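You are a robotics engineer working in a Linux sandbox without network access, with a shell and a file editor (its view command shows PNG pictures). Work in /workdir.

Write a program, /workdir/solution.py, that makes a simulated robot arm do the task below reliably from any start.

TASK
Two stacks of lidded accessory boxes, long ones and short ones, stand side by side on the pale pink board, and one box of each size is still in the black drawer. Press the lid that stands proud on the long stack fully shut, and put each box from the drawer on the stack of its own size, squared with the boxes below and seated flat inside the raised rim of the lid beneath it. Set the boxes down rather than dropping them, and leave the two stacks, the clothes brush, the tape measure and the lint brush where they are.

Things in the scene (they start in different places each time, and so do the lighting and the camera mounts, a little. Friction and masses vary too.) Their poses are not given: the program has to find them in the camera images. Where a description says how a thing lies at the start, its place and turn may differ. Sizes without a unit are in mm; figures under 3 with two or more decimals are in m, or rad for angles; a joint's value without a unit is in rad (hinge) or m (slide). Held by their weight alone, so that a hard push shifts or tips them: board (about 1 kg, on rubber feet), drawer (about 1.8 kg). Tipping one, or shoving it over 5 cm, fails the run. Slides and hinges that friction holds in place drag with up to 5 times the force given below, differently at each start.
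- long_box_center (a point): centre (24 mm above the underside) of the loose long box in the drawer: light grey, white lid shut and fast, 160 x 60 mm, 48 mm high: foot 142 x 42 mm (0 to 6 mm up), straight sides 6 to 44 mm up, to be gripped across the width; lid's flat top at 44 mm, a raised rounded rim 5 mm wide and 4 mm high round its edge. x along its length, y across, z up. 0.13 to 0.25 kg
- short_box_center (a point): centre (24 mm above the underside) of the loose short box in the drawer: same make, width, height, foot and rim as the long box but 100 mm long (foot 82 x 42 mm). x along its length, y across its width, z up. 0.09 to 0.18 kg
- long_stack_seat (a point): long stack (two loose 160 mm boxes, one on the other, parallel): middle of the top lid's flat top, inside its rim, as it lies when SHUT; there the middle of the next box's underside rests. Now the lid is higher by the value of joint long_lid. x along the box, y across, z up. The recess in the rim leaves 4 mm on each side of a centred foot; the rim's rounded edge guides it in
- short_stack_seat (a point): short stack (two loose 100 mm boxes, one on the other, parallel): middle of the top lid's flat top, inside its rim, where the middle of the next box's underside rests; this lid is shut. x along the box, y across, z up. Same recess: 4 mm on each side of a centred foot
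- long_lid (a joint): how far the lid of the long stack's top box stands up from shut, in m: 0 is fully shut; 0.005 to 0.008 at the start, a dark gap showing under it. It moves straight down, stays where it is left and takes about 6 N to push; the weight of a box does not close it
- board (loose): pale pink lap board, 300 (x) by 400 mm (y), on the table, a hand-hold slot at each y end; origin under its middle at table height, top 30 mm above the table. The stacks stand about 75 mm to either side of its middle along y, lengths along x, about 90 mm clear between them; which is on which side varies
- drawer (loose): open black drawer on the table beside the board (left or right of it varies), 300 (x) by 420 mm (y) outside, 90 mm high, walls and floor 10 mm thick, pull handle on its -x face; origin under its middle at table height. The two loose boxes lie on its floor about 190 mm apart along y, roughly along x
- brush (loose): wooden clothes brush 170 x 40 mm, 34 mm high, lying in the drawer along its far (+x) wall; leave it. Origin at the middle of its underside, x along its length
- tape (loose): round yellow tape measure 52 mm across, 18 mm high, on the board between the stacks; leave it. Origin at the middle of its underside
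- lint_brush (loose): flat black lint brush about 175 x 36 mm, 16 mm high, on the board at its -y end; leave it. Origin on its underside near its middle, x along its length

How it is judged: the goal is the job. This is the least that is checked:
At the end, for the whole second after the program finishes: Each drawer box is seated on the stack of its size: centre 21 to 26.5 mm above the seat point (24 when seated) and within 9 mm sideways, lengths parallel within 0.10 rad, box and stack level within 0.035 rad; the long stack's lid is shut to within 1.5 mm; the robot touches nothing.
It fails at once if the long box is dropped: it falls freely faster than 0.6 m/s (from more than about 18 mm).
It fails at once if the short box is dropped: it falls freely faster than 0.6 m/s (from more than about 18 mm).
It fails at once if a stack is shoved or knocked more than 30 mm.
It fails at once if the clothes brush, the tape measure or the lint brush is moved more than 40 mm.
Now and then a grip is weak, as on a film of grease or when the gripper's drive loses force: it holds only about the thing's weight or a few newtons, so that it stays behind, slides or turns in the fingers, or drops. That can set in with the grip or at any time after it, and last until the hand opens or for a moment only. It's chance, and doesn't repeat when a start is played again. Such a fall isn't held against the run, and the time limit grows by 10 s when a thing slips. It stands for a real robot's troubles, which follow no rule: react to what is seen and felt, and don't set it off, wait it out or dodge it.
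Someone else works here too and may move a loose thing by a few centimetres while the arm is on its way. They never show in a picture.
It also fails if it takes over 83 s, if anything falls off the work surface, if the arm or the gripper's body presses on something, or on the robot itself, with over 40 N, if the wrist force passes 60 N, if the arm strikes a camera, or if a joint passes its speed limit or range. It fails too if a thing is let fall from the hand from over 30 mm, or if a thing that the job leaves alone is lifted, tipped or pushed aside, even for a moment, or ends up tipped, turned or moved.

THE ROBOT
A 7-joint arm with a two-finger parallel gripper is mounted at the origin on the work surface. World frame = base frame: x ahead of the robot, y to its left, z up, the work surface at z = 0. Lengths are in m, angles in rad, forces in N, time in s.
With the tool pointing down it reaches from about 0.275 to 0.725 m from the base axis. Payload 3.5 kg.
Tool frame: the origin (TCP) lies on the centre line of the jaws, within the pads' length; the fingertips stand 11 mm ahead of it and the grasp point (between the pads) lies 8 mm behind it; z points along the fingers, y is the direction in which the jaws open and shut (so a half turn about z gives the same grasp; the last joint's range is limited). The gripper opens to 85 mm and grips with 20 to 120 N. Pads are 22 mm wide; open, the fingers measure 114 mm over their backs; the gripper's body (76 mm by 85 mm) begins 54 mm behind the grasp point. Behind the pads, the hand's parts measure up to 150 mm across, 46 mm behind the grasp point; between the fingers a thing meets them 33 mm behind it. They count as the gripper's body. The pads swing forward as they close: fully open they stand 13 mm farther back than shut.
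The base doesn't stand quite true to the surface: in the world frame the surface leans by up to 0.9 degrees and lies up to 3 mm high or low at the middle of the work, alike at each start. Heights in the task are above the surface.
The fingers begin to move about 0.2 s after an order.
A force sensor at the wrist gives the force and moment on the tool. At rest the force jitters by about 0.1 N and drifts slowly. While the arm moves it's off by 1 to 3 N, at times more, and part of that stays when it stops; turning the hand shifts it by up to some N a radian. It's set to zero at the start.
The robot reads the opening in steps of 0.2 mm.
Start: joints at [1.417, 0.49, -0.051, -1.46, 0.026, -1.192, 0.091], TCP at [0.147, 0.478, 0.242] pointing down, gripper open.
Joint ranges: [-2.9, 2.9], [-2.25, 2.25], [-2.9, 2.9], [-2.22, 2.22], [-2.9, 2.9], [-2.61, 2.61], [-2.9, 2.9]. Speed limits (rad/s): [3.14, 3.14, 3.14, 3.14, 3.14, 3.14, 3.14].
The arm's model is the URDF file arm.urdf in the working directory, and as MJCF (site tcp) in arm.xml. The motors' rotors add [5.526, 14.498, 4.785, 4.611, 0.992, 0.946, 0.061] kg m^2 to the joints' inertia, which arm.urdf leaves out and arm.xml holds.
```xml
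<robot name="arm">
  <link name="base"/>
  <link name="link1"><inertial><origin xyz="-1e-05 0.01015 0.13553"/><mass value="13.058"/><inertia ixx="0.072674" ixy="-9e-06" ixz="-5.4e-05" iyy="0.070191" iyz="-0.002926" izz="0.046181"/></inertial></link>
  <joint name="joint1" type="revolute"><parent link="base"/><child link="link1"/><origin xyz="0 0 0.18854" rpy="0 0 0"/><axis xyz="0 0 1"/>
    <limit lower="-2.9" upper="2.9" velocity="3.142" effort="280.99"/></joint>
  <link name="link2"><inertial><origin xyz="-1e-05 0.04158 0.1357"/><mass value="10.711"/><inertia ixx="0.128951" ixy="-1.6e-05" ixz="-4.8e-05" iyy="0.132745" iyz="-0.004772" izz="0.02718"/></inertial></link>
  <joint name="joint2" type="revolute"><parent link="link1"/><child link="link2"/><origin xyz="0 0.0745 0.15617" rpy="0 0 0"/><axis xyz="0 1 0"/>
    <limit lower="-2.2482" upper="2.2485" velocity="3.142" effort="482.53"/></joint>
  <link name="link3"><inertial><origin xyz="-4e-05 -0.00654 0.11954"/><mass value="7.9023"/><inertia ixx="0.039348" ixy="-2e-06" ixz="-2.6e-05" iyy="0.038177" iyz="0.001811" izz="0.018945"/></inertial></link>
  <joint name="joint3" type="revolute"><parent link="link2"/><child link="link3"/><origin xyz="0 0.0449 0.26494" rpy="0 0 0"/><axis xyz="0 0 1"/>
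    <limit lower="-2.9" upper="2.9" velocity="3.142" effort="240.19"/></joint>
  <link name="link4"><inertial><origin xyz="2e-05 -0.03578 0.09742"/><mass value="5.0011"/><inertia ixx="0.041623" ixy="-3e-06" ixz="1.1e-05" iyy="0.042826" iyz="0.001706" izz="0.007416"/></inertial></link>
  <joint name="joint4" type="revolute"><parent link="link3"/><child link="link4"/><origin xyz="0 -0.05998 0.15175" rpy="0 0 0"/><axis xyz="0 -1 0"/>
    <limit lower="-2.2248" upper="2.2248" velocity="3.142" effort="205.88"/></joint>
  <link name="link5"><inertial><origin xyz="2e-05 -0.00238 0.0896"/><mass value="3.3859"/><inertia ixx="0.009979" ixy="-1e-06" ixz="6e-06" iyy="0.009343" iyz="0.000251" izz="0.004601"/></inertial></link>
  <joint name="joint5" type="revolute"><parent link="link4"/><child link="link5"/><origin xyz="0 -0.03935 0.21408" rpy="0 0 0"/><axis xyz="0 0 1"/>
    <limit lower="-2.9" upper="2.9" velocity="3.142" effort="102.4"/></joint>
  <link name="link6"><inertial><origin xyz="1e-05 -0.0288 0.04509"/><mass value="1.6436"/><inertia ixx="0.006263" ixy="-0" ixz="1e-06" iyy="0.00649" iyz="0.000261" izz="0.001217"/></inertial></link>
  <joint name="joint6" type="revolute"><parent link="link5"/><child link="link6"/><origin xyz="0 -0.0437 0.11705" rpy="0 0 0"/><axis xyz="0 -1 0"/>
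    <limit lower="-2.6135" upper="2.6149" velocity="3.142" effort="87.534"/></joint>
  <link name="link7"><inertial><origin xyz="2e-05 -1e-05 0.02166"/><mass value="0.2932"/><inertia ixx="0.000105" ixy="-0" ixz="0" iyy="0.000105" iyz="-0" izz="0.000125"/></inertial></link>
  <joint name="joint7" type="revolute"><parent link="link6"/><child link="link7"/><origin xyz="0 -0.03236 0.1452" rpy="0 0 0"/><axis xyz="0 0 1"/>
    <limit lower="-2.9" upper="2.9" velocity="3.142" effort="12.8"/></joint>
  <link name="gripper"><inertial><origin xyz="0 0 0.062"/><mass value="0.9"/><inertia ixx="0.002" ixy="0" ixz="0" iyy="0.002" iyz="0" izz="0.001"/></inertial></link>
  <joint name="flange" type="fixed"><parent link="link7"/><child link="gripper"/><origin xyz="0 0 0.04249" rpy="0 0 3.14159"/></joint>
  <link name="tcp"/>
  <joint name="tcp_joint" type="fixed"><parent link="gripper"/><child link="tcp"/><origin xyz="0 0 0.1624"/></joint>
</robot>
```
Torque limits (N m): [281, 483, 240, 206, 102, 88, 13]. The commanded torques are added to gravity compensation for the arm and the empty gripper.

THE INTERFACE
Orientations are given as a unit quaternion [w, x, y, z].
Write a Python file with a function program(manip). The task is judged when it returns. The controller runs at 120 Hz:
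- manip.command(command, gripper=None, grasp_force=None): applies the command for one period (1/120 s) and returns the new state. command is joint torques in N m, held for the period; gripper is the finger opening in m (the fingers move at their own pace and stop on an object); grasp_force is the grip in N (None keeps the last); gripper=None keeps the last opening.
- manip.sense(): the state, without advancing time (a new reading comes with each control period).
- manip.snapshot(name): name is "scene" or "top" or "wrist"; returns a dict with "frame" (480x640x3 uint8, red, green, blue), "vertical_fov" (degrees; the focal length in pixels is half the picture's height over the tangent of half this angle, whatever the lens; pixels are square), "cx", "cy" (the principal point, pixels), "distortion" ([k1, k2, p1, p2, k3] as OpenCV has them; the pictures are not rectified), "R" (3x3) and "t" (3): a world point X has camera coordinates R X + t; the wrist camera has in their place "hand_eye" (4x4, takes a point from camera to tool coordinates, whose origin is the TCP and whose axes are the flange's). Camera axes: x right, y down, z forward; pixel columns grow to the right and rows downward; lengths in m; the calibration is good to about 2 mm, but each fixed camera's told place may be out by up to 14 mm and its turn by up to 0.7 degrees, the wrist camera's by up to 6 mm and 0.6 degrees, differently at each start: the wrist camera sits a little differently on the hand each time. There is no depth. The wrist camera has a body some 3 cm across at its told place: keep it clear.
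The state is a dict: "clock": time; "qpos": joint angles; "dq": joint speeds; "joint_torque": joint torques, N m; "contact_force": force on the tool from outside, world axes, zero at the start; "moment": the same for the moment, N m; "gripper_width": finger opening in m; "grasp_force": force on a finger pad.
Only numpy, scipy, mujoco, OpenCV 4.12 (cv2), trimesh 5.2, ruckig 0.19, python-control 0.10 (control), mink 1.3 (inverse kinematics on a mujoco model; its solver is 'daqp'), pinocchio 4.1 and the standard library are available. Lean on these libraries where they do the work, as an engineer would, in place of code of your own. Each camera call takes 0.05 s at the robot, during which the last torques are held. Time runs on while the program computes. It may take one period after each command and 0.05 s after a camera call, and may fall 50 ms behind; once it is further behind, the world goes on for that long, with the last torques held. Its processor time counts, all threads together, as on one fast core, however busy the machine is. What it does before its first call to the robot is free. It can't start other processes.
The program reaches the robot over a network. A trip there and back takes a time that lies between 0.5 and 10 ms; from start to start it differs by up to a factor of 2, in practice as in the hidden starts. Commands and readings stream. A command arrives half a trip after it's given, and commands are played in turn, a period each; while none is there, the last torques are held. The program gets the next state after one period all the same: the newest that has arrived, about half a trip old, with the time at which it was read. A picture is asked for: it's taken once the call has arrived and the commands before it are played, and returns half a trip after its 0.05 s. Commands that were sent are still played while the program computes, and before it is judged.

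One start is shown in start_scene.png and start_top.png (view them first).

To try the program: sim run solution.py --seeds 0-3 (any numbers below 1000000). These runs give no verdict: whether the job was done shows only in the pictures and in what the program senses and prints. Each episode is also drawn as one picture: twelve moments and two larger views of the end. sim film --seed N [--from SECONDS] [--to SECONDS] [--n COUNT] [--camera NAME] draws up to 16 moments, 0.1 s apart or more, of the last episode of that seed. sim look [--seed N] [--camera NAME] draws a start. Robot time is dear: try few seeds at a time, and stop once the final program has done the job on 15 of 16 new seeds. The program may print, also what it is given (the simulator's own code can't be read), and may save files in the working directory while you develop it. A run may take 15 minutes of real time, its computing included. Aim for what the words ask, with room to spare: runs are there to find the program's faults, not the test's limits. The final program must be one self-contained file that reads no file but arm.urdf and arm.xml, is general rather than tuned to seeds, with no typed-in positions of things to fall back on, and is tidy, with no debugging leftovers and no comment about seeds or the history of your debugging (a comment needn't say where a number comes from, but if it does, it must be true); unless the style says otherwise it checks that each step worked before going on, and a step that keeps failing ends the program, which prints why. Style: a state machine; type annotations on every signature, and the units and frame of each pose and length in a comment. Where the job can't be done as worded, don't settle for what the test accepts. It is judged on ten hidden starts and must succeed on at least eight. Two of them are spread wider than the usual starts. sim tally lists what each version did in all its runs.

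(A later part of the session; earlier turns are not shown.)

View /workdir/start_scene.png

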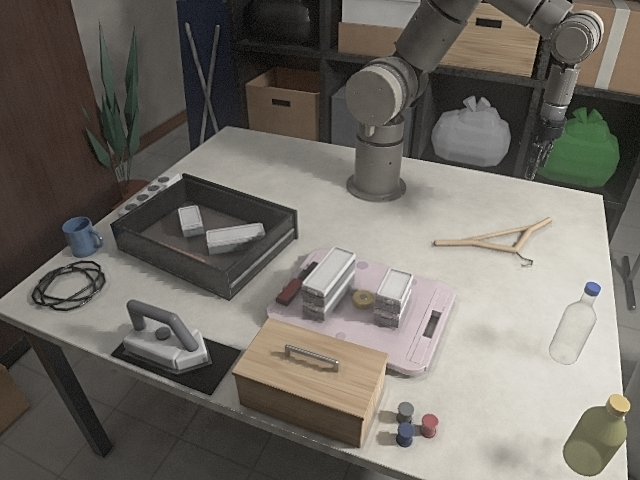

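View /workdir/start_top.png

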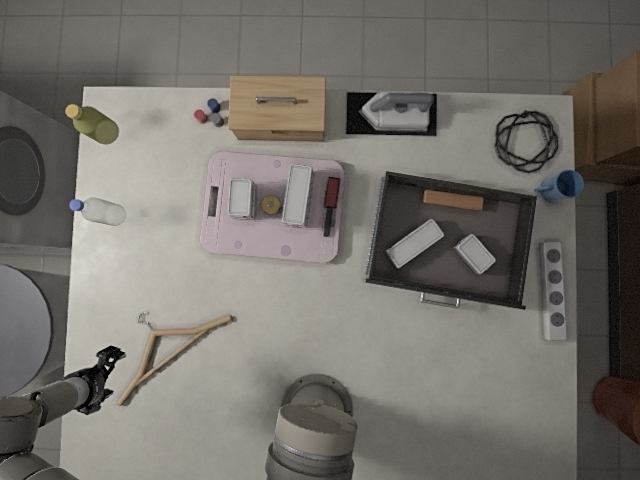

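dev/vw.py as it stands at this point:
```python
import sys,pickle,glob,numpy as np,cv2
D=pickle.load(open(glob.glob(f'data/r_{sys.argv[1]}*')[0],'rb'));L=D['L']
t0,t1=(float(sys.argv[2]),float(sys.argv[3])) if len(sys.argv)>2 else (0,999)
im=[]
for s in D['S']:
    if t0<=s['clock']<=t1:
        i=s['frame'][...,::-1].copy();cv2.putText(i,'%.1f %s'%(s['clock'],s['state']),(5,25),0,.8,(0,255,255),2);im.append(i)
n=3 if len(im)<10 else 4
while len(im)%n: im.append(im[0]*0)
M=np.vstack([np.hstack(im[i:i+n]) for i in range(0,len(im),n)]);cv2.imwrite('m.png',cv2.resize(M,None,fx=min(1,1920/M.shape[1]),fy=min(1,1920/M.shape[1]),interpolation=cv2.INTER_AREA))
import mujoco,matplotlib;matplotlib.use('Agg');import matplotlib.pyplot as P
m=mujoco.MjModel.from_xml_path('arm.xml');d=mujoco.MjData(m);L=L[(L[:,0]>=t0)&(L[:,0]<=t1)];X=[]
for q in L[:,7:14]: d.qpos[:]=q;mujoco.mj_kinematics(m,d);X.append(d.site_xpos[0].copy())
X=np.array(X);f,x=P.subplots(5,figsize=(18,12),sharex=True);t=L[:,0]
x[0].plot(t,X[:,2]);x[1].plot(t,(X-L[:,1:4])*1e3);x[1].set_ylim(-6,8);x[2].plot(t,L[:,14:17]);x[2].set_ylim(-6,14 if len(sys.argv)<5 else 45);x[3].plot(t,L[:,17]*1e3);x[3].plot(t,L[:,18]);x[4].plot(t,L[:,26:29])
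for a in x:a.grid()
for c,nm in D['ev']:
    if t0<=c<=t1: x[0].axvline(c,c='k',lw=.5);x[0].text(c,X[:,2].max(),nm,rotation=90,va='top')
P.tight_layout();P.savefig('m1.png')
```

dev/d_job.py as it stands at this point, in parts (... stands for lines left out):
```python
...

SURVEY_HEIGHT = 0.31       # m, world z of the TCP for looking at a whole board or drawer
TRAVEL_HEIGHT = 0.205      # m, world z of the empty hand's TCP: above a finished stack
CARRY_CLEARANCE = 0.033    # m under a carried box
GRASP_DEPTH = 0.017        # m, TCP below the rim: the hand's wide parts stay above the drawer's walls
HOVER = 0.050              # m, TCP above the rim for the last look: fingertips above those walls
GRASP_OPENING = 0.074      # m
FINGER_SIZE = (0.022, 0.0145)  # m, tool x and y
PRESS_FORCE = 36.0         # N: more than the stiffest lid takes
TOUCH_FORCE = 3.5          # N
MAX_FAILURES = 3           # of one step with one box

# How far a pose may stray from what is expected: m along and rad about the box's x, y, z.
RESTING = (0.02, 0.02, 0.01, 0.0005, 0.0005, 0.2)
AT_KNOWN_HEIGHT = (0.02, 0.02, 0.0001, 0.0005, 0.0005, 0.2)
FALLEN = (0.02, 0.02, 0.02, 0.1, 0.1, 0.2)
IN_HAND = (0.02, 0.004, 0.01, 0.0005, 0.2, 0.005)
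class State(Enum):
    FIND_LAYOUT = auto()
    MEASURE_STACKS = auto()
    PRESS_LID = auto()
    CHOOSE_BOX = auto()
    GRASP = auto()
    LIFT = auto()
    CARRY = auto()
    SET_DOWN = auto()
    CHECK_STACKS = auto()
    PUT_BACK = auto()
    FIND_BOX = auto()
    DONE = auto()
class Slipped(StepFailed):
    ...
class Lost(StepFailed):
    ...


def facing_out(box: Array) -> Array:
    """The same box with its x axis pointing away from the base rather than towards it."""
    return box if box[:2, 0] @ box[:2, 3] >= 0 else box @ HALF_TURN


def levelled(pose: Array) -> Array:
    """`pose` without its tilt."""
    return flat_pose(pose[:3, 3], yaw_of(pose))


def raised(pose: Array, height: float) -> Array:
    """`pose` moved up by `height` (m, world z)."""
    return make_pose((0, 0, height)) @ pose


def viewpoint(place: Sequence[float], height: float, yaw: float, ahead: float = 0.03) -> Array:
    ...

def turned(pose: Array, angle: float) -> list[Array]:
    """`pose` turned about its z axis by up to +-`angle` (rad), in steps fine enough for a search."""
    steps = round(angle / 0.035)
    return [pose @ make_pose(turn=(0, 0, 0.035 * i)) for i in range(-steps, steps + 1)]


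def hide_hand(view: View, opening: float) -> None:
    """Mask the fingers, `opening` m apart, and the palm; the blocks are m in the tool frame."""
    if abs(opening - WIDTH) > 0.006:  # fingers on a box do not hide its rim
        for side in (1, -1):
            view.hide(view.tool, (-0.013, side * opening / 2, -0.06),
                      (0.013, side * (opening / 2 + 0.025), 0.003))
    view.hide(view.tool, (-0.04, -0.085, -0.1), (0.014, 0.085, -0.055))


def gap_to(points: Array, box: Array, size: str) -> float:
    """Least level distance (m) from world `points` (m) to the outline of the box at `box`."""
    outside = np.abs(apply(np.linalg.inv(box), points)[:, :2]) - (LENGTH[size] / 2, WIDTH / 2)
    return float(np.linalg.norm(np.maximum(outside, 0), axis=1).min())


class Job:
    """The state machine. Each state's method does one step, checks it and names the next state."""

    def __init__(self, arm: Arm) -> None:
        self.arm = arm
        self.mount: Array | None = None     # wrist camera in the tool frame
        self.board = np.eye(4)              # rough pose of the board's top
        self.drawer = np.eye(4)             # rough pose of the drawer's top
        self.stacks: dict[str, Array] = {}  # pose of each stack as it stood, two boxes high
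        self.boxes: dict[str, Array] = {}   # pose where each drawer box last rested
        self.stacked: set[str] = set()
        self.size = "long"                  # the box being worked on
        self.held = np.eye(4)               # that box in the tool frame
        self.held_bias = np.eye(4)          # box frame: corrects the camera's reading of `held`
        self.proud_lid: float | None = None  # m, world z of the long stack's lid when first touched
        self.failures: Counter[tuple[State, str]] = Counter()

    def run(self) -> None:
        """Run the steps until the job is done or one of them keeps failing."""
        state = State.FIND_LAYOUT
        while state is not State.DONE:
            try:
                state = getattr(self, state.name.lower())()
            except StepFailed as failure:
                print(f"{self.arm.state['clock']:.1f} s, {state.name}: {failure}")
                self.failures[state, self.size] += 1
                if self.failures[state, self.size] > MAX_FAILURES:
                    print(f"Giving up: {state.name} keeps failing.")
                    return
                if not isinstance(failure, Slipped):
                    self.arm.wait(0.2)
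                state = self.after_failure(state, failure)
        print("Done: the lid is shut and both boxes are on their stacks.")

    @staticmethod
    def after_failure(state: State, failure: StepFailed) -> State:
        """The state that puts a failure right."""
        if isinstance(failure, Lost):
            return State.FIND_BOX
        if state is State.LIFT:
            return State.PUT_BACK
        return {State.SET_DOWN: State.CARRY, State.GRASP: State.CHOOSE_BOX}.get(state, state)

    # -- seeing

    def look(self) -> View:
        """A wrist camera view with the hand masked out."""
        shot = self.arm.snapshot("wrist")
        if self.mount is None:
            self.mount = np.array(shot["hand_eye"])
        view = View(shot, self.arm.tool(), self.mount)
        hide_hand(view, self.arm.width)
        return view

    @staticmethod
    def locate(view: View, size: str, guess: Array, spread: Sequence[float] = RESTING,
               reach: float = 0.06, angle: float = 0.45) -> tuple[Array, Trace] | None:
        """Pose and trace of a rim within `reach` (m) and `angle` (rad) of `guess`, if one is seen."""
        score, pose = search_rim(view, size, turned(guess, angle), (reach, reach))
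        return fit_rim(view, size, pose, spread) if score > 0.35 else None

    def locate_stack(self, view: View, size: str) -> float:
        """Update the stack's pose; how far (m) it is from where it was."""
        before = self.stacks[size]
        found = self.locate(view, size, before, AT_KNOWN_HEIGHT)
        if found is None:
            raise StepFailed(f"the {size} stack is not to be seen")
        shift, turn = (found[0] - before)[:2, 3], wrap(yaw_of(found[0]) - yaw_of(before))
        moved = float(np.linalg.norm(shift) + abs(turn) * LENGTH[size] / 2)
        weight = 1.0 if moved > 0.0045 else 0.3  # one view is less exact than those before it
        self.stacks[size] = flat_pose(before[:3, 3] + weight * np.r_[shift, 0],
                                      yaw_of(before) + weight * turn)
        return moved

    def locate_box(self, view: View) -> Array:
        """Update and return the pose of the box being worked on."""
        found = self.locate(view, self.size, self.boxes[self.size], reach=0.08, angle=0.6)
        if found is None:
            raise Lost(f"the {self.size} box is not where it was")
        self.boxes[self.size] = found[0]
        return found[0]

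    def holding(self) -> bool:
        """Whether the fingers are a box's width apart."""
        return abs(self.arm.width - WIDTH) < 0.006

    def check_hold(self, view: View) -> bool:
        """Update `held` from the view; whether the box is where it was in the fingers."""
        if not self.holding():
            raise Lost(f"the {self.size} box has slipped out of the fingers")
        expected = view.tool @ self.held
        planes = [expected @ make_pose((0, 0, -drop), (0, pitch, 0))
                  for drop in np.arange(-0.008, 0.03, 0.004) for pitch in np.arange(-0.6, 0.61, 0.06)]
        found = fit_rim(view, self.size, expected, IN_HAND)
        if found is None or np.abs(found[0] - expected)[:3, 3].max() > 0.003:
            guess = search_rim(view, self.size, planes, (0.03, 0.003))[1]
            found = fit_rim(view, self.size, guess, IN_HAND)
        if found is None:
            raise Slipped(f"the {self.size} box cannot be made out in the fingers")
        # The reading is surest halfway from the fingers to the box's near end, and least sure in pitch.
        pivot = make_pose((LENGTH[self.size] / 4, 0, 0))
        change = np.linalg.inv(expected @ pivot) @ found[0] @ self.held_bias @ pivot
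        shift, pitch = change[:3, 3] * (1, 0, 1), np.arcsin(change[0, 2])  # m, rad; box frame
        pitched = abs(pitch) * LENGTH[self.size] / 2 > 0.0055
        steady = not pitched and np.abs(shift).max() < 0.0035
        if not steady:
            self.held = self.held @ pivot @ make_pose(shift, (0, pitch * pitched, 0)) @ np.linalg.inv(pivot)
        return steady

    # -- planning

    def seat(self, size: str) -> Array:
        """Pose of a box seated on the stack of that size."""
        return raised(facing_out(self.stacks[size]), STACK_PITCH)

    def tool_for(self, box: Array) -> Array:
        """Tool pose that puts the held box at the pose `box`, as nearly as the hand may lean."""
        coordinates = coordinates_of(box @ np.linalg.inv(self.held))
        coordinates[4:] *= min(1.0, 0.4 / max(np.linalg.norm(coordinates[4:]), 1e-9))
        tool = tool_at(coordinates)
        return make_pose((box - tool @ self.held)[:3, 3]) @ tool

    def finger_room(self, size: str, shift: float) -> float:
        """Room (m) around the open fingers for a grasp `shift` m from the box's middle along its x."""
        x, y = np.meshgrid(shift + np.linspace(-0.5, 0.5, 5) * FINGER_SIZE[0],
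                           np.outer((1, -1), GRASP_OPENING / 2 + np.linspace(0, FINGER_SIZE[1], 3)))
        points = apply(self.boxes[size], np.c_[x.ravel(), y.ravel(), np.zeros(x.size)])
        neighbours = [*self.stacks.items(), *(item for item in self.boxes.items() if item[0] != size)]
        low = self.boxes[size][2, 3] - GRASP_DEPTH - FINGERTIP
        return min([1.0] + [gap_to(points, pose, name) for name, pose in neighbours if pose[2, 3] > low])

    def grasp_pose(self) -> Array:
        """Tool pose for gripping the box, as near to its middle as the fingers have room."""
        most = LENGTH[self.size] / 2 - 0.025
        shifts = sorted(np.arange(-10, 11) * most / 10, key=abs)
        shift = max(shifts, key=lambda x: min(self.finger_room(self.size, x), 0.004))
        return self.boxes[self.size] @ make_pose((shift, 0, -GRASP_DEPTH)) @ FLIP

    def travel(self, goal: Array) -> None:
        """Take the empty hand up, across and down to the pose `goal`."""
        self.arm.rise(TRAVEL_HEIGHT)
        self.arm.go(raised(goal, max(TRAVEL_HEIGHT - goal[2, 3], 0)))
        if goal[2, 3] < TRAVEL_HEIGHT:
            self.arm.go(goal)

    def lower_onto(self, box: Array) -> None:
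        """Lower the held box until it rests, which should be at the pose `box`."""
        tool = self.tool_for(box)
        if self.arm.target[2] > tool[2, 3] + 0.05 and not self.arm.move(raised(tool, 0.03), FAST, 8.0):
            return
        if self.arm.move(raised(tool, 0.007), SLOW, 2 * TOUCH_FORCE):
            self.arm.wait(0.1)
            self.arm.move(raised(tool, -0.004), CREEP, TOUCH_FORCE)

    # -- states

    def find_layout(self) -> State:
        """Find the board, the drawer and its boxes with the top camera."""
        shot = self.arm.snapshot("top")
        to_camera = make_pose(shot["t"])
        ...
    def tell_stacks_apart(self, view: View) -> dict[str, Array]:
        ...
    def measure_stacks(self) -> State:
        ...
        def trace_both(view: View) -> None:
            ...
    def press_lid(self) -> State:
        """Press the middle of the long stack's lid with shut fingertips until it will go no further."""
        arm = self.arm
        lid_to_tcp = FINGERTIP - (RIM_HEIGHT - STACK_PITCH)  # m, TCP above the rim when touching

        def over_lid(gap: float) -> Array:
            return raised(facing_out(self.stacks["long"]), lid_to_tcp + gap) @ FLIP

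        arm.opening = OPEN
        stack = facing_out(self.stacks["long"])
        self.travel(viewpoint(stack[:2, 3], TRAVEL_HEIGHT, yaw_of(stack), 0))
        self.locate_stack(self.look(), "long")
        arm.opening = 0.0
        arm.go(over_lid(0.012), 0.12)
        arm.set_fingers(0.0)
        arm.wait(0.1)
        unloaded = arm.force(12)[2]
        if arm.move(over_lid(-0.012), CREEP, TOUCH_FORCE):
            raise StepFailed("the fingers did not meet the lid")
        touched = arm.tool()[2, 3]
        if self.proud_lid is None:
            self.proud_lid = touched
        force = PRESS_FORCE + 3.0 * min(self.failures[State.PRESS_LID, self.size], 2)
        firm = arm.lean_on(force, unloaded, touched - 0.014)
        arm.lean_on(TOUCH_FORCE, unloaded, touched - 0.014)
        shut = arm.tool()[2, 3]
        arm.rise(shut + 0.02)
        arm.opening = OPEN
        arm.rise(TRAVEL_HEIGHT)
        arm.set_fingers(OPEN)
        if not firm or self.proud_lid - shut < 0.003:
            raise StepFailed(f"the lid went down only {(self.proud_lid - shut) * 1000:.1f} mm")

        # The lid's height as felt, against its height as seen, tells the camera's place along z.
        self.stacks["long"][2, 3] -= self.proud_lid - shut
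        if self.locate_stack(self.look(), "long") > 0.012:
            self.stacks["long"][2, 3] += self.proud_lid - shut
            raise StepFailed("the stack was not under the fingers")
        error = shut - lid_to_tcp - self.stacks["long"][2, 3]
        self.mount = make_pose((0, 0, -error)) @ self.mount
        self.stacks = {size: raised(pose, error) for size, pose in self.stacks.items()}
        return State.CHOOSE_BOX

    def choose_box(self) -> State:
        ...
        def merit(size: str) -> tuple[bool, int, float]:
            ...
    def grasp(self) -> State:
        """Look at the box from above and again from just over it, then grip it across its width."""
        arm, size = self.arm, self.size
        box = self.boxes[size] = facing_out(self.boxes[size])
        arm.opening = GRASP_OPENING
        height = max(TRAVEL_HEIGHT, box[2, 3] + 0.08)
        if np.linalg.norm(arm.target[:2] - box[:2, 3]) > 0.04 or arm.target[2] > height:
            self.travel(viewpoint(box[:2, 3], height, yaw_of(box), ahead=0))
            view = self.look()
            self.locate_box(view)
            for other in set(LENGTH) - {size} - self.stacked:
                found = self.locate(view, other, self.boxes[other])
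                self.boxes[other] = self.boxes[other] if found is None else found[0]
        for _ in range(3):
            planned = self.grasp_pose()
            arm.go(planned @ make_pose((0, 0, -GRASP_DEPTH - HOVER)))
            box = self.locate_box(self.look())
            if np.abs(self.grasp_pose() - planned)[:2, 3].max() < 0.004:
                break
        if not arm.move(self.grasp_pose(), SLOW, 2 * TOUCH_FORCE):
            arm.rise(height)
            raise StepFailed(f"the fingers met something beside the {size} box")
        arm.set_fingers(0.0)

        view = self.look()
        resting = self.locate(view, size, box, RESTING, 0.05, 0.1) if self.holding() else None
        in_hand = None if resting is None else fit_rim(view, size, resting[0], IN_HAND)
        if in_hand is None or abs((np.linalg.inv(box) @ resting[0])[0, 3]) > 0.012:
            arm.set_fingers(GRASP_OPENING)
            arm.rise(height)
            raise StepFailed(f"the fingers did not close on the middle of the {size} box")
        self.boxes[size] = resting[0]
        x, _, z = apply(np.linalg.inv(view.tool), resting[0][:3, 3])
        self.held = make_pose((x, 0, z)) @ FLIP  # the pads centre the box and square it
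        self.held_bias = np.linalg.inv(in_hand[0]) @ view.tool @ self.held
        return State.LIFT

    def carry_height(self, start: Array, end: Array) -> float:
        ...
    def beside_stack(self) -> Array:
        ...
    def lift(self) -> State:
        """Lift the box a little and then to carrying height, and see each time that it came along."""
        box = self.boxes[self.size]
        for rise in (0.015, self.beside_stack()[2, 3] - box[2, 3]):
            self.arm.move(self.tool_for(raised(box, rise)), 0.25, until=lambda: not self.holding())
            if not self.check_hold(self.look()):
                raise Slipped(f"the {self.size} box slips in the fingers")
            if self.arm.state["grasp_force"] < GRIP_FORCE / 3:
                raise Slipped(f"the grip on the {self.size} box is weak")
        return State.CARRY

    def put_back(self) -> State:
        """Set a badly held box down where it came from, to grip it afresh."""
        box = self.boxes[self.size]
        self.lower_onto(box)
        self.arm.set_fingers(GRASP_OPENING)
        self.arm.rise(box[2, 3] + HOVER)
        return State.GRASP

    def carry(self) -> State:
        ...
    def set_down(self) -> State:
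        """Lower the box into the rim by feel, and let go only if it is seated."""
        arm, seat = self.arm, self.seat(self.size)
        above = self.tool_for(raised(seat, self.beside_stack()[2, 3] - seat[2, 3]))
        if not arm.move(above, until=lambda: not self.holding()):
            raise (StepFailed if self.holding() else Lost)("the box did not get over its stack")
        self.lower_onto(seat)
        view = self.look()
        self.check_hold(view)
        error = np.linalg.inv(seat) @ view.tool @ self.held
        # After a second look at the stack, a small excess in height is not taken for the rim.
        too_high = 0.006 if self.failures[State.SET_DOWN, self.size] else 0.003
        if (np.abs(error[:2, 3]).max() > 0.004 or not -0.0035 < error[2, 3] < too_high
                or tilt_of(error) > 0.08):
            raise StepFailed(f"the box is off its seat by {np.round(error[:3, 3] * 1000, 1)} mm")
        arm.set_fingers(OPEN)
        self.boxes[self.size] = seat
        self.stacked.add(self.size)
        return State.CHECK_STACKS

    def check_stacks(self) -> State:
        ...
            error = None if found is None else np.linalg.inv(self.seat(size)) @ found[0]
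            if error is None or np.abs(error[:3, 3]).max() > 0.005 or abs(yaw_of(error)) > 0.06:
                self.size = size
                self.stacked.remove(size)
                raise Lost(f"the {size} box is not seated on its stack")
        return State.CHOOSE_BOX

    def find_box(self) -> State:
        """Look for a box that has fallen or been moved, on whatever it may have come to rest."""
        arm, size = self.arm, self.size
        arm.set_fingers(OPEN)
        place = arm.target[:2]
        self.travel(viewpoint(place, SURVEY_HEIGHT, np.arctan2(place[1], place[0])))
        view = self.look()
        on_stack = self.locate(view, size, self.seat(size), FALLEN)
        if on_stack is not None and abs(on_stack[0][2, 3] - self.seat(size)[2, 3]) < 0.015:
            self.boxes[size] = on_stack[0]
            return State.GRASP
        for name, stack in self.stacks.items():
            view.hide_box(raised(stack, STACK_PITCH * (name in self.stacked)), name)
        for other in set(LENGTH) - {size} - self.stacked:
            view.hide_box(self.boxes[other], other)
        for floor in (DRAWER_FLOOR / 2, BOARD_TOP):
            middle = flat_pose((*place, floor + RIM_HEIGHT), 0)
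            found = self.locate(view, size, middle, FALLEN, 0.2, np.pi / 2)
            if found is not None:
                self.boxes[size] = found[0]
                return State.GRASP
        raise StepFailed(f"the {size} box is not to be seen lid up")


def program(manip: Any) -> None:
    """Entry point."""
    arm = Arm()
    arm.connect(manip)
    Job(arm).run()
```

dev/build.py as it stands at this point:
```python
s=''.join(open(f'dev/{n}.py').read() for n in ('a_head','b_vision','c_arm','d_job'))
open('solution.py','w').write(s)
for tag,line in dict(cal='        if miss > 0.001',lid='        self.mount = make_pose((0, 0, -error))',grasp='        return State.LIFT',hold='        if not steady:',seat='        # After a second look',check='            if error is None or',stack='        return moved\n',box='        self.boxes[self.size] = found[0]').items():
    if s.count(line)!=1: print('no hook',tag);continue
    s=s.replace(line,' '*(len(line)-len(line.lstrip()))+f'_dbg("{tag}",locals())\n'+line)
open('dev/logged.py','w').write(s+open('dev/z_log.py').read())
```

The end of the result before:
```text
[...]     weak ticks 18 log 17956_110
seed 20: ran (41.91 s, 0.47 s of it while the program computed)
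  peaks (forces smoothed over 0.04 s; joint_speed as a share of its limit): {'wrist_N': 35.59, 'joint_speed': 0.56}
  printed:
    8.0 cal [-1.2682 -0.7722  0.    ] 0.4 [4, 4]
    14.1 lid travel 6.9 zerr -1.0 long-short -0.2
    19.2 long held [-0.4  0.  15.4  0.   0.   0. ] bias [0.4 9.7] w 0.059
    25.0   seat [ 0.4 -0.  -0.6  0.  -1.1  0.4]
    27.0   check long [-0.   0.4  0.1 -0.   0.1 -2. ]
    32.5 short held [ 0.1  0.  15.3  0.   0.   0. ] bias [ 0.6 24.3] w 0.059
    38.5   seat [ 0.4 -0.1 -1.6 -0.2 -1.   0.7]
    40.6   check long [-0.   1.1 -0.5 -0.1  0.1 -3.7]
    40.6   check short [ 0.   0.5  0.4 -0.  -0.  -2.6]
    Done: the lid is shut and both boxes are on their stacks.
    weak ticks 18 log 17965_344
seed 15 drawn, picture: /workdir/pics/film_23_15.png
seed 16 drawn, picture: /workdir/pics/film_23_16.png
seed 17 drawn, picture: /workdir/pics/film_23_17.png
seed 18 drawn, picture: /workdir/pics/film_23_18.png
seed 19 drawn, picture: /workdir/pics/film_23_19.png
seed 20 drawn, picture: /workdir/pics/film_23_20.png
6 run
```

```bash
cd /workdir; python3 dev/vw.py 17898 17 29.5 x
```

View /workdir/m.png

View /workdir/m1.png

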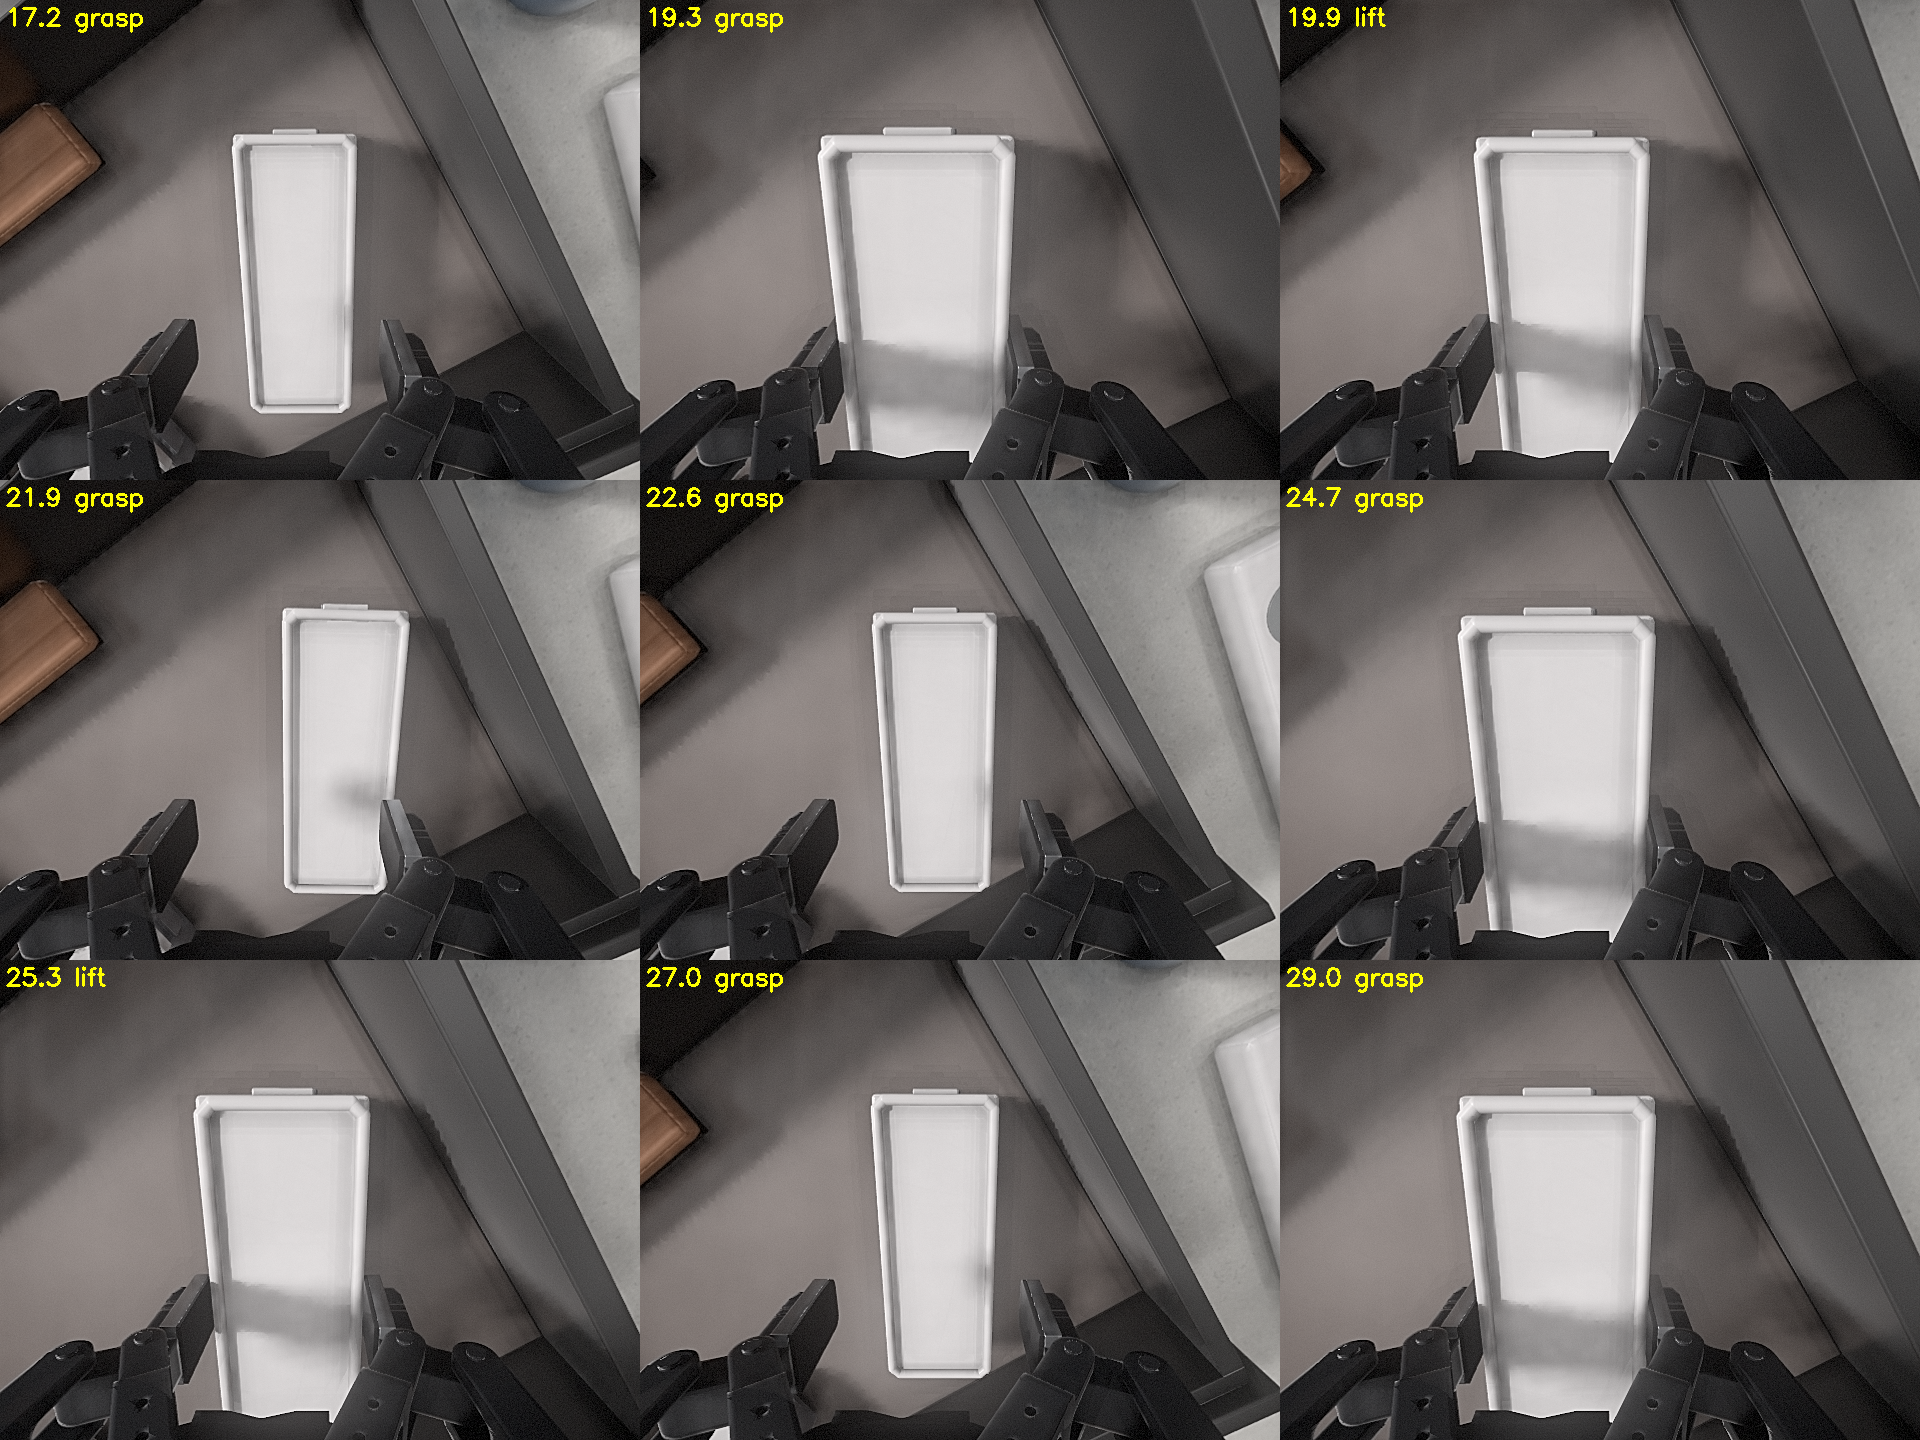

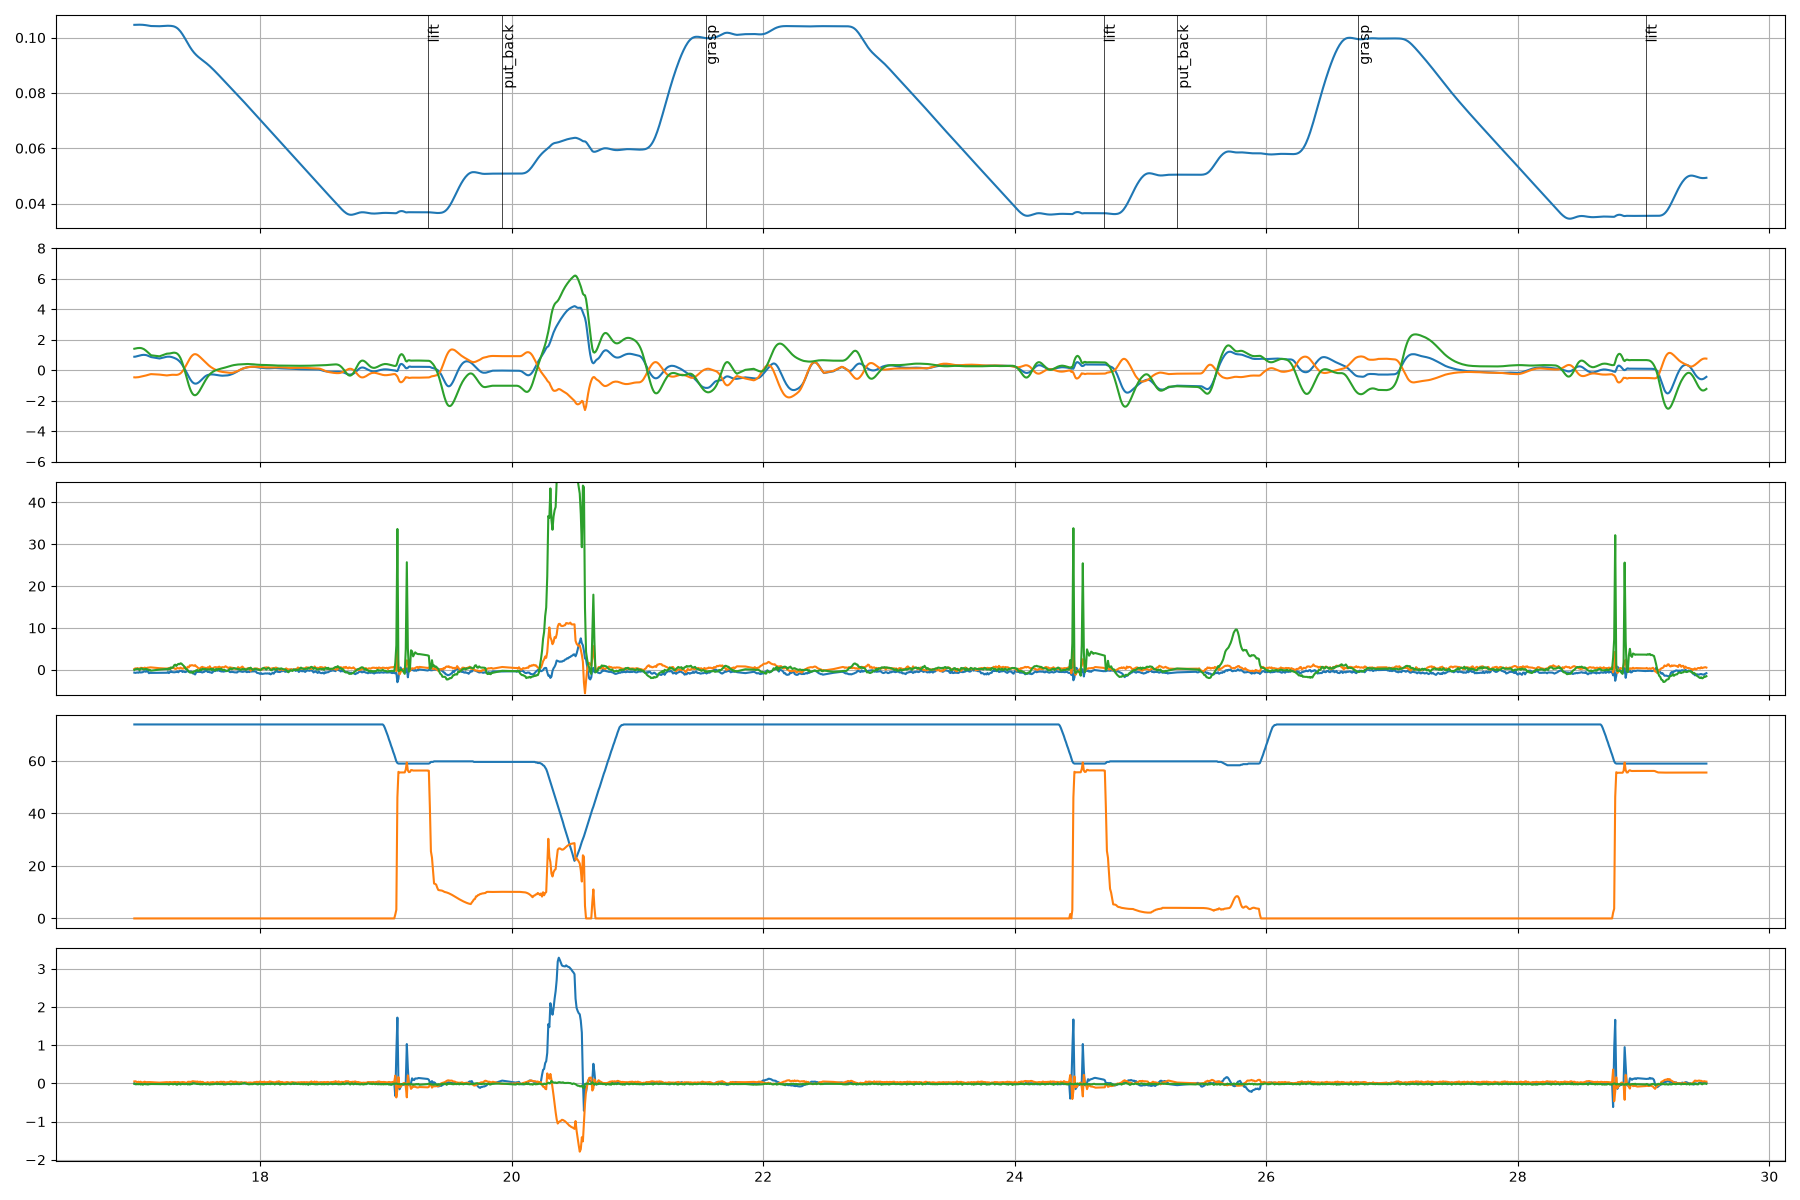

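```bash
cd /workdir; python3 - <<'E'
def sub(s,a,b):
    assert s.count(a)==1,a
    return s.replace(a,b)
s=open('dev/d_job.py').read()
s=sub(s,"FINGER_SIZE =","GRIP_OPENING = 0.050       # m: if the box is gone, the pads stop here and do not swing down onto it\nFINGER_SIZE =")
s=sub(s,"        arm.set_fingers(0.0)\n\n        view = self.look()","        arm.set_fingers(GRIP_OPENING)\n\n        view = self.look()")
a=s.index("        tool = self.tool_for(box)\n        if self.arm.target[2] >");b=s.index("    # -- states")
s=s[:a]+'''        arm, tool = self.arm, self.tool_for(box)
        # Stages: begun only from this high above the rest (m), down to this (m), speed, stop force.
        for begin, end, speed, force in ((0.05, 0.03, FAST, 8.0), (0.009, 0.007, SLOW, 2 * TOUCH_FORCE),
                                         (-0.004, -0.004, CREEP, TOUCH_FORCE)):
            if arm.target[2] > tool[2, 3] + begin:
                if not arm.move(raised(tool, end), speed, force, until=lambda: not self.holding()):
                    return
                arm.wait(0.05)

'''+s[b:]
s=sub(s,"    def check_hold(",'''    def gripping(self) -> bool:
        """Whether the pads also press on the box with a fair share of the force ordered."""
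        return self.holding() and self.arm.state["grasp_force"] > GRIP_FORCE / 3

    def check_hold(''')
s=sub(s,"for rise in (0.015,","for rise in (0.010,")
s=sub(s,"            self.arm.move(self.tool_for(raised(box, rise)), 0.25, until=lambda: not self.holding())\n","            lifted = self.arm.move(self.tool_for(raised(box, rise)), 0.25, until=lambda: not self.gripping())\n")
s=sub(s,'''            if self.arm.state["grasp_force"] < GRIP_FORCE / 3:
                raise Slipped(f"the grip on the {self.size} box is weak")''','''            if not (lifted and self.gripping()):
                raise Slipped(f"the grip on the {self.size} box is weak, or the box is caught")''')
s=sub(s,"        found = self.locate(view, self.size, self.boxes[self.size], reach=0.08, angle=0.6)\n","        box = self.boxes[self.size]\n        found = self.locate(view, self.size, box, LEANING if tilt_of(box) > 0.05 else RESTING, 0.08, 0.6)\n")
s=s.replace("FALLEN = ","LEANING = ")
a=s.index("    def find_box");b=s.index("def program")
s=s[:a]+'''    def find_box(self) -> State:
        """Look for a box that has fallen or been moved, on whatever it may have come to rest."""
        arm, size = self.arm, self.size
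        arm.opening = OPEN
        arm.set_fingers(OPEN)
        attempt = self.failures[State.FIND_BOX, size]
        if attempt == 0:
            self.lost_at = arm.target[:2].copy()
        outward = np.arctan2(self.lost_at[1], self.lost_at[0])
        self.travel(viewpoint(self.lost_at, SURVEY_HEIGHT, outward + (0, 1.2, -1.2, 0)[attempt]))
        view = self.look()
        tops = {name: raised(stack, STACK_PITCH * (name in self.stacked))
                for name, stack in self.stacks.items()}
        box = next(filter(lambda pose: pose is not None, (
            search_fallen(view, size, top[:2, 3], [top[2, 3] + STACK_PITCH], 0.06, 0.55)
            for top in tops.values())), None)
        if box is None:
            loose = [item for item in self.boxes.items() if item[0] not in {size, *self.stacked}]
            for name, pose in (*tops.items(), *loose):
                view.hide_box(pose, name)
            heights = RIM_HEIGHT + np.array([DRAWER_FLOOR / 2, BOARD_TOP, 2 * BOARD_TOP])
            box = search_fallen(view, size, self.lost_at, heights, 0.2, 0.0)
        if box is None:
            raise StepFailed(f"the {size} box is not to be seen lid up")
        self.boxes[size] = box
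        del self.failures[State.FIND_BOX, size]
        return State.GRASP


'''+s[b:]
s=s.replace("        arm.opening = OPEN\n        arm.set_fingers(OPEN)\n        attempt","        arm.set_fingers(OPEN)\n        attempt")
s=sub(s,"        self.failures: Counter","        self.lost_at = np.zeros(2)          # m, world xy of the hand when a box went missing\n        self.failures: Counter")
s=sub(s,"def hide_hand(",'''def search_fallen(view: View, size: str, place: Array, heights: Iterable[float], reach: float,
                  least_score: float) -> Array | None:
    """Pose of a box lying lid up, level or leaning, within `reach` (m) of `place` (m, world xy).

    Its rim is looked for near `heights` (m, world z), and must score `least_score` to be followed up.
    """
    planes = [plane for z in heights for plane in turned(flat_pose((*place, z), 0), np.pi / 2)]
    score, level = search_rim(view, size, planes, (reach, reach))
    if score < least_score:
        return None
    found = fit_rim(view, size, level, RESTING)
    if found is not None and score > 0.6:
        return found[0]
    ray = level[:3, 3] - view.camera[:3, 3]
    planes = [make_pose(ray * dz / ray[2]) @ level @ make_pose(turn=(roll, pitch, yaw))
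              for dz in (-0.015, 0, 0.015) for roll in np.linspace(-0.6, 0.6, 7)
              for pitch in np.linspace(-0.6, 0.6, 9) for yaw in np.linspace(-0.18, 0.18, 7)]
    score, leaning = search_rim(view, size, planes, (0.025, 0.015))
    tilted = fit_rim(view, size, leaning, LEANING) if score > 0.45 else None
    if tilted is not None and tilt_of(tilted[0]) > 0.12:
        return tilted[0]
    return None if found is None else found[0]


def hide_hand(''')
s=sub(s,'''def levelled(pose: Array) -> Array:
    """`pose` without its tilt."""
    return flat_pose(pose[:3, 3], yaw_of(pose))


''','')
open('dev/d_job.py','w').write(s)
E
cat >> dev/build.py <<'E'
inj='''
import random as _r
_send0=Arm.send;_I={'t':None,'n':0}
_carry=Job.carry
def carry(j):
    if _I['t'] is None: _I['t']=j.arm.state['clock']+_r.uniform(*WHEN);print('inject at',_I['t'],j.size)
    return _carry(j)
Job.carry=carry
def _s(a,t):
    o=a.opening
    if _I['t'] and _I['t']<a.state['clock']<_I['t']+.3: a.opening=.063
    _send0(a,t);a.opening=o
Arm.send=_s
_cs=Job.check_stacks
def cs(j): _cs(j);return State.DONE
Job.check_stacks=cs
WHEN=(-.1,2.2)
'''
open('dev/inject.py','w').write(open('dev/logged.py').read()+inj)
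E
python3 dev/build.py; sim run dev/inject.py --seeds 21-26
```

```text
seed 21: ran (45.03 s, 1.44 s of it while the program computed)
  peaks (forces smoothed over 0.04 s; joint_speed as a share of its limit): {'wrist_N': 36.6, 'joint_speed': 0.66}
  printed:
    9.5 cal [-2.8818 -0.6611  0.    ] 0.35 [4, 4]
    15.1 lid travel 6.4 zerr -0.0 long-short 0.2
    20.2 short held [-1.3  0.  14.4  0.   0.   0. ] bias [ 0.4 24.4] w 0.059
    20.6 s, LIFT: the grip on the short box is weak, or the box is caught
    24.7 short held [ 0.5  0.  15.   0.   0.   0. ] bias [ 0.4 19. ] w 0.059
    inject at 26.228685470983976 short
    27.3 s, CARRY: the short box has slipped out of the fingers
    35.3 short held [-0.3  0.  14.4  0.   0.   0. ] bias [ 0.4 16.3] w 0.059
    41.6   seat [ 0.1 -0.3  0.2 -0.6 -0.4  0.1]
    43.7   check short [-0.2  0.7 -1.1 -0.   0.   0.3]
    Done: the lid is shut and both boxes are on their stacks.
    weak ticks 161 log 18216_15
seed 22: ran (59.34 s, 13.38 s of it while the program computed)
  peaks (forces smoothed over 0.04 s; joint_speed as a share of its limit): {'wrist_N': 36.65, 'joint_speed': 0.96}
  printed:
    7.9 cal [1.6902 0.4133 0.    ] 0.41 [4, 4]
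    13.5 lid travel 6.2 zerr 1.9 long-short -1.7
    18.8 short held [ 0.3  0.  14.5  0.   0.   0. ] bias [-0.2 -4.6] w 0.059
    inject at 21.31119214354254 short
    22.4 s, CARRY: the short box has slipped out of the fingers
    28.1 s, GRASP: the short box is not where it was
    30.1 s, FIND_BOX: the short box is not to be seen lid up
    33.3 s, FIND_BOX: the short box is not to be seen lid up
    40.5 s, GRASP: the short box is not where it was
    45.3 s, GRASP: the short box is not where it was
    47.3 s, FIND_BOX: the short box is not to be seen lid up
    54.9   box [ -7.1  15.7   8.3  55.8 -12.5 -31.8]
    56.9   box [  79.1   61.9    1.  -157.1   -1.1  -90.9]
    58.0 s, GRASP: the short box is not where it was
    Giving up: GRASP keeps failing.
    weak ticks 21 log 18258_16
seed 23: ran (60.68 s, 9.26 s of it while the program computed)
  peaks (forces smoothed over 0.04 s; joint_speed as a share of its limit): {'wrist_N': 46.58, 'joint_speed': 0.6}
  printed:
    9.3 cal [-1.8776  1.9758  0.    ] 0.35 [4, 4]
    15.5 lid travel 5.1 zerr -3.4 long-short -2.5
    20.9 long held [-0.6  0.  15.7  0.   0.   0. ] bias [0.1 0.9] w 0.059
    inject at 23.998397457013475 long
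    24.6 s, CARRY: the long box has slipped out of the fingers
    30.0 s, GRASP: the long box is not where it was
    32.0 s, FIND_BOX: the long box is not to be seen lid up
    39.7 s, GRASP: the long box is not where it was
    44.4   box [  2.9   2.8  -3.2   5.6 -96.  -66.6]
    45.6 s, GRASP: the hand ran into something
    51.8 short held [-1.1  0.  17.1  0.   0.   0. ] bias [-0.  -0.8] w 0.059
    55.0   stack short [-1.4 -2.7 -0.2  0.2 -0.   7.9]
    57.3   seat [ 0.2  0.   0.5 -0.1 -0.4 -0.3]
    59.4   check short [ 1.7 -0.2 -1.4 -0.   0.  -1.4]
    Done: the lid is shut and both boxes are on their stacks.
    weak ticks 26 log 18272_20
seed 24: ran (29.5 s, 1.22 s of it while the program computed)
  peaks (forces smoothed over 0.04 s; joint_speed as a share of its limit): {'wrist_N': 2.08, 'joint_speed': 0.57}
  printed:
    8.0 cal [-5.5997  4.8997  0.    ] 3.02 [4, 4]
    8.0 s, MEASURE_STACKS: the views of the stacks do not agree
    14.7 cal [-5.6666  4.9291  0.    ] 3.09 [4, 4]
    14.7 s, MEASURE_STACKS: the views of the stacks do not agree
    21.5 cal [-5.7378  4.9183  0.    ] 3.08 [4, 4]
    21.5 s, MEASURE_STACKS: the views of the stacks do not agree
    28.1 cal [-5.5647  4.7433  0.    ] 2.84 [4, 4]
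    28.1 s, MEASURE_STACKS: the views of the stacks do not agree
    Giving up: MEASURE_STACKS keeps failing.
    weak ticks 0 log 18153_19
seed 25: ran (39.85 s, 7.18 s of it while the program computed)
  peaks (forces smoothed over 0.04 s; joint_speed as a share of its limit): {'wrist_N': 35.77, 'joint_speed': 0.57}
  printed:
    9.2 cal [1.4627 2.0458 0.    ] 0.39 [4, 4]
    15.0 lid travel 6.8 zerr 0.7 long-short 0.4
    20.1 short held [-0.2  0.  16.7  0.   0.   0. ] bias [ 0.3 34.1] w 0.059
    inject at 23.107444167551115 short
    23.5 s, CARRY: the short box cannot be made out in the fingers
    24.2 s, CARRY: the short box has slipped out of the fingers
    26.4 s, FIND_BOX: the short box is not to be seen lid up
    29.8 s, FIND_BOX: the short box is not to be seen lid up
    33.7 s, FIND_BOX: the short box is not to be seen lid up
    37.2 s, FIND_BOX: the short box is not to be seen lid up
    Giving up: FIND_BOX keeps failing.
    weak ticks 17 log 18280_591
seed 26: ran (46.28 s, 1.7 s of it while the program computed)
  peaks (forces smoothed over 0.04 s; joint_speed as a share of its limit): {'wrist_N': 36.74, 'joint_speed': 0.58}
  printed:
    9.6 cal [2.2765 2.2017 0.    ] 0.45 [4, 4]
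    16.0 lid travel 5.4 zerr -0.5 long-short -2.7
    21.4 long held [-0.2  0.  15.3  0.   0.   0. ] bias [ 0.4 12.5] w 0.059
    inject at 25.179985846212617 long
    25.8 s, SET_DOWN: the box did not get over its stack
    30.3   box [ -1.8  -4.5   2.   -0.   -0.3 -49.2]
    32.5 s, GRASP: the fingers met something beside the long box
    37.6 short held [-0.7  0.  14.7  0.   0.   0. ] bias [ 0.3 28.3] w 0.059
    43.0   seat [ 0.1 -0.4 -1.5 -0.8 -0.5 -0.1]
    45.0   check short [ 0.2 -0.4 -0.9 -0.   0.  -4.7]
    Done: the lid is shut and both boxes are on their stacks.
    weak ticks 25 log 18362_922
seed 21 drawn, picture: /workdir/pics/film_29_21.png
seed 22 drawn, picture: /workdir/pics/film_29_22.png
seed 23 drawn, picture: /workdir/pics/film_29_23.png
seed 24 drawn, picture: /workdir/pics/film_29_24.png
seed 25 drawn, picture: /workdir/pics/film_29_25.png
seed 26 drawn, picture: /workdir/pics/film_29_26.png
6 run
```

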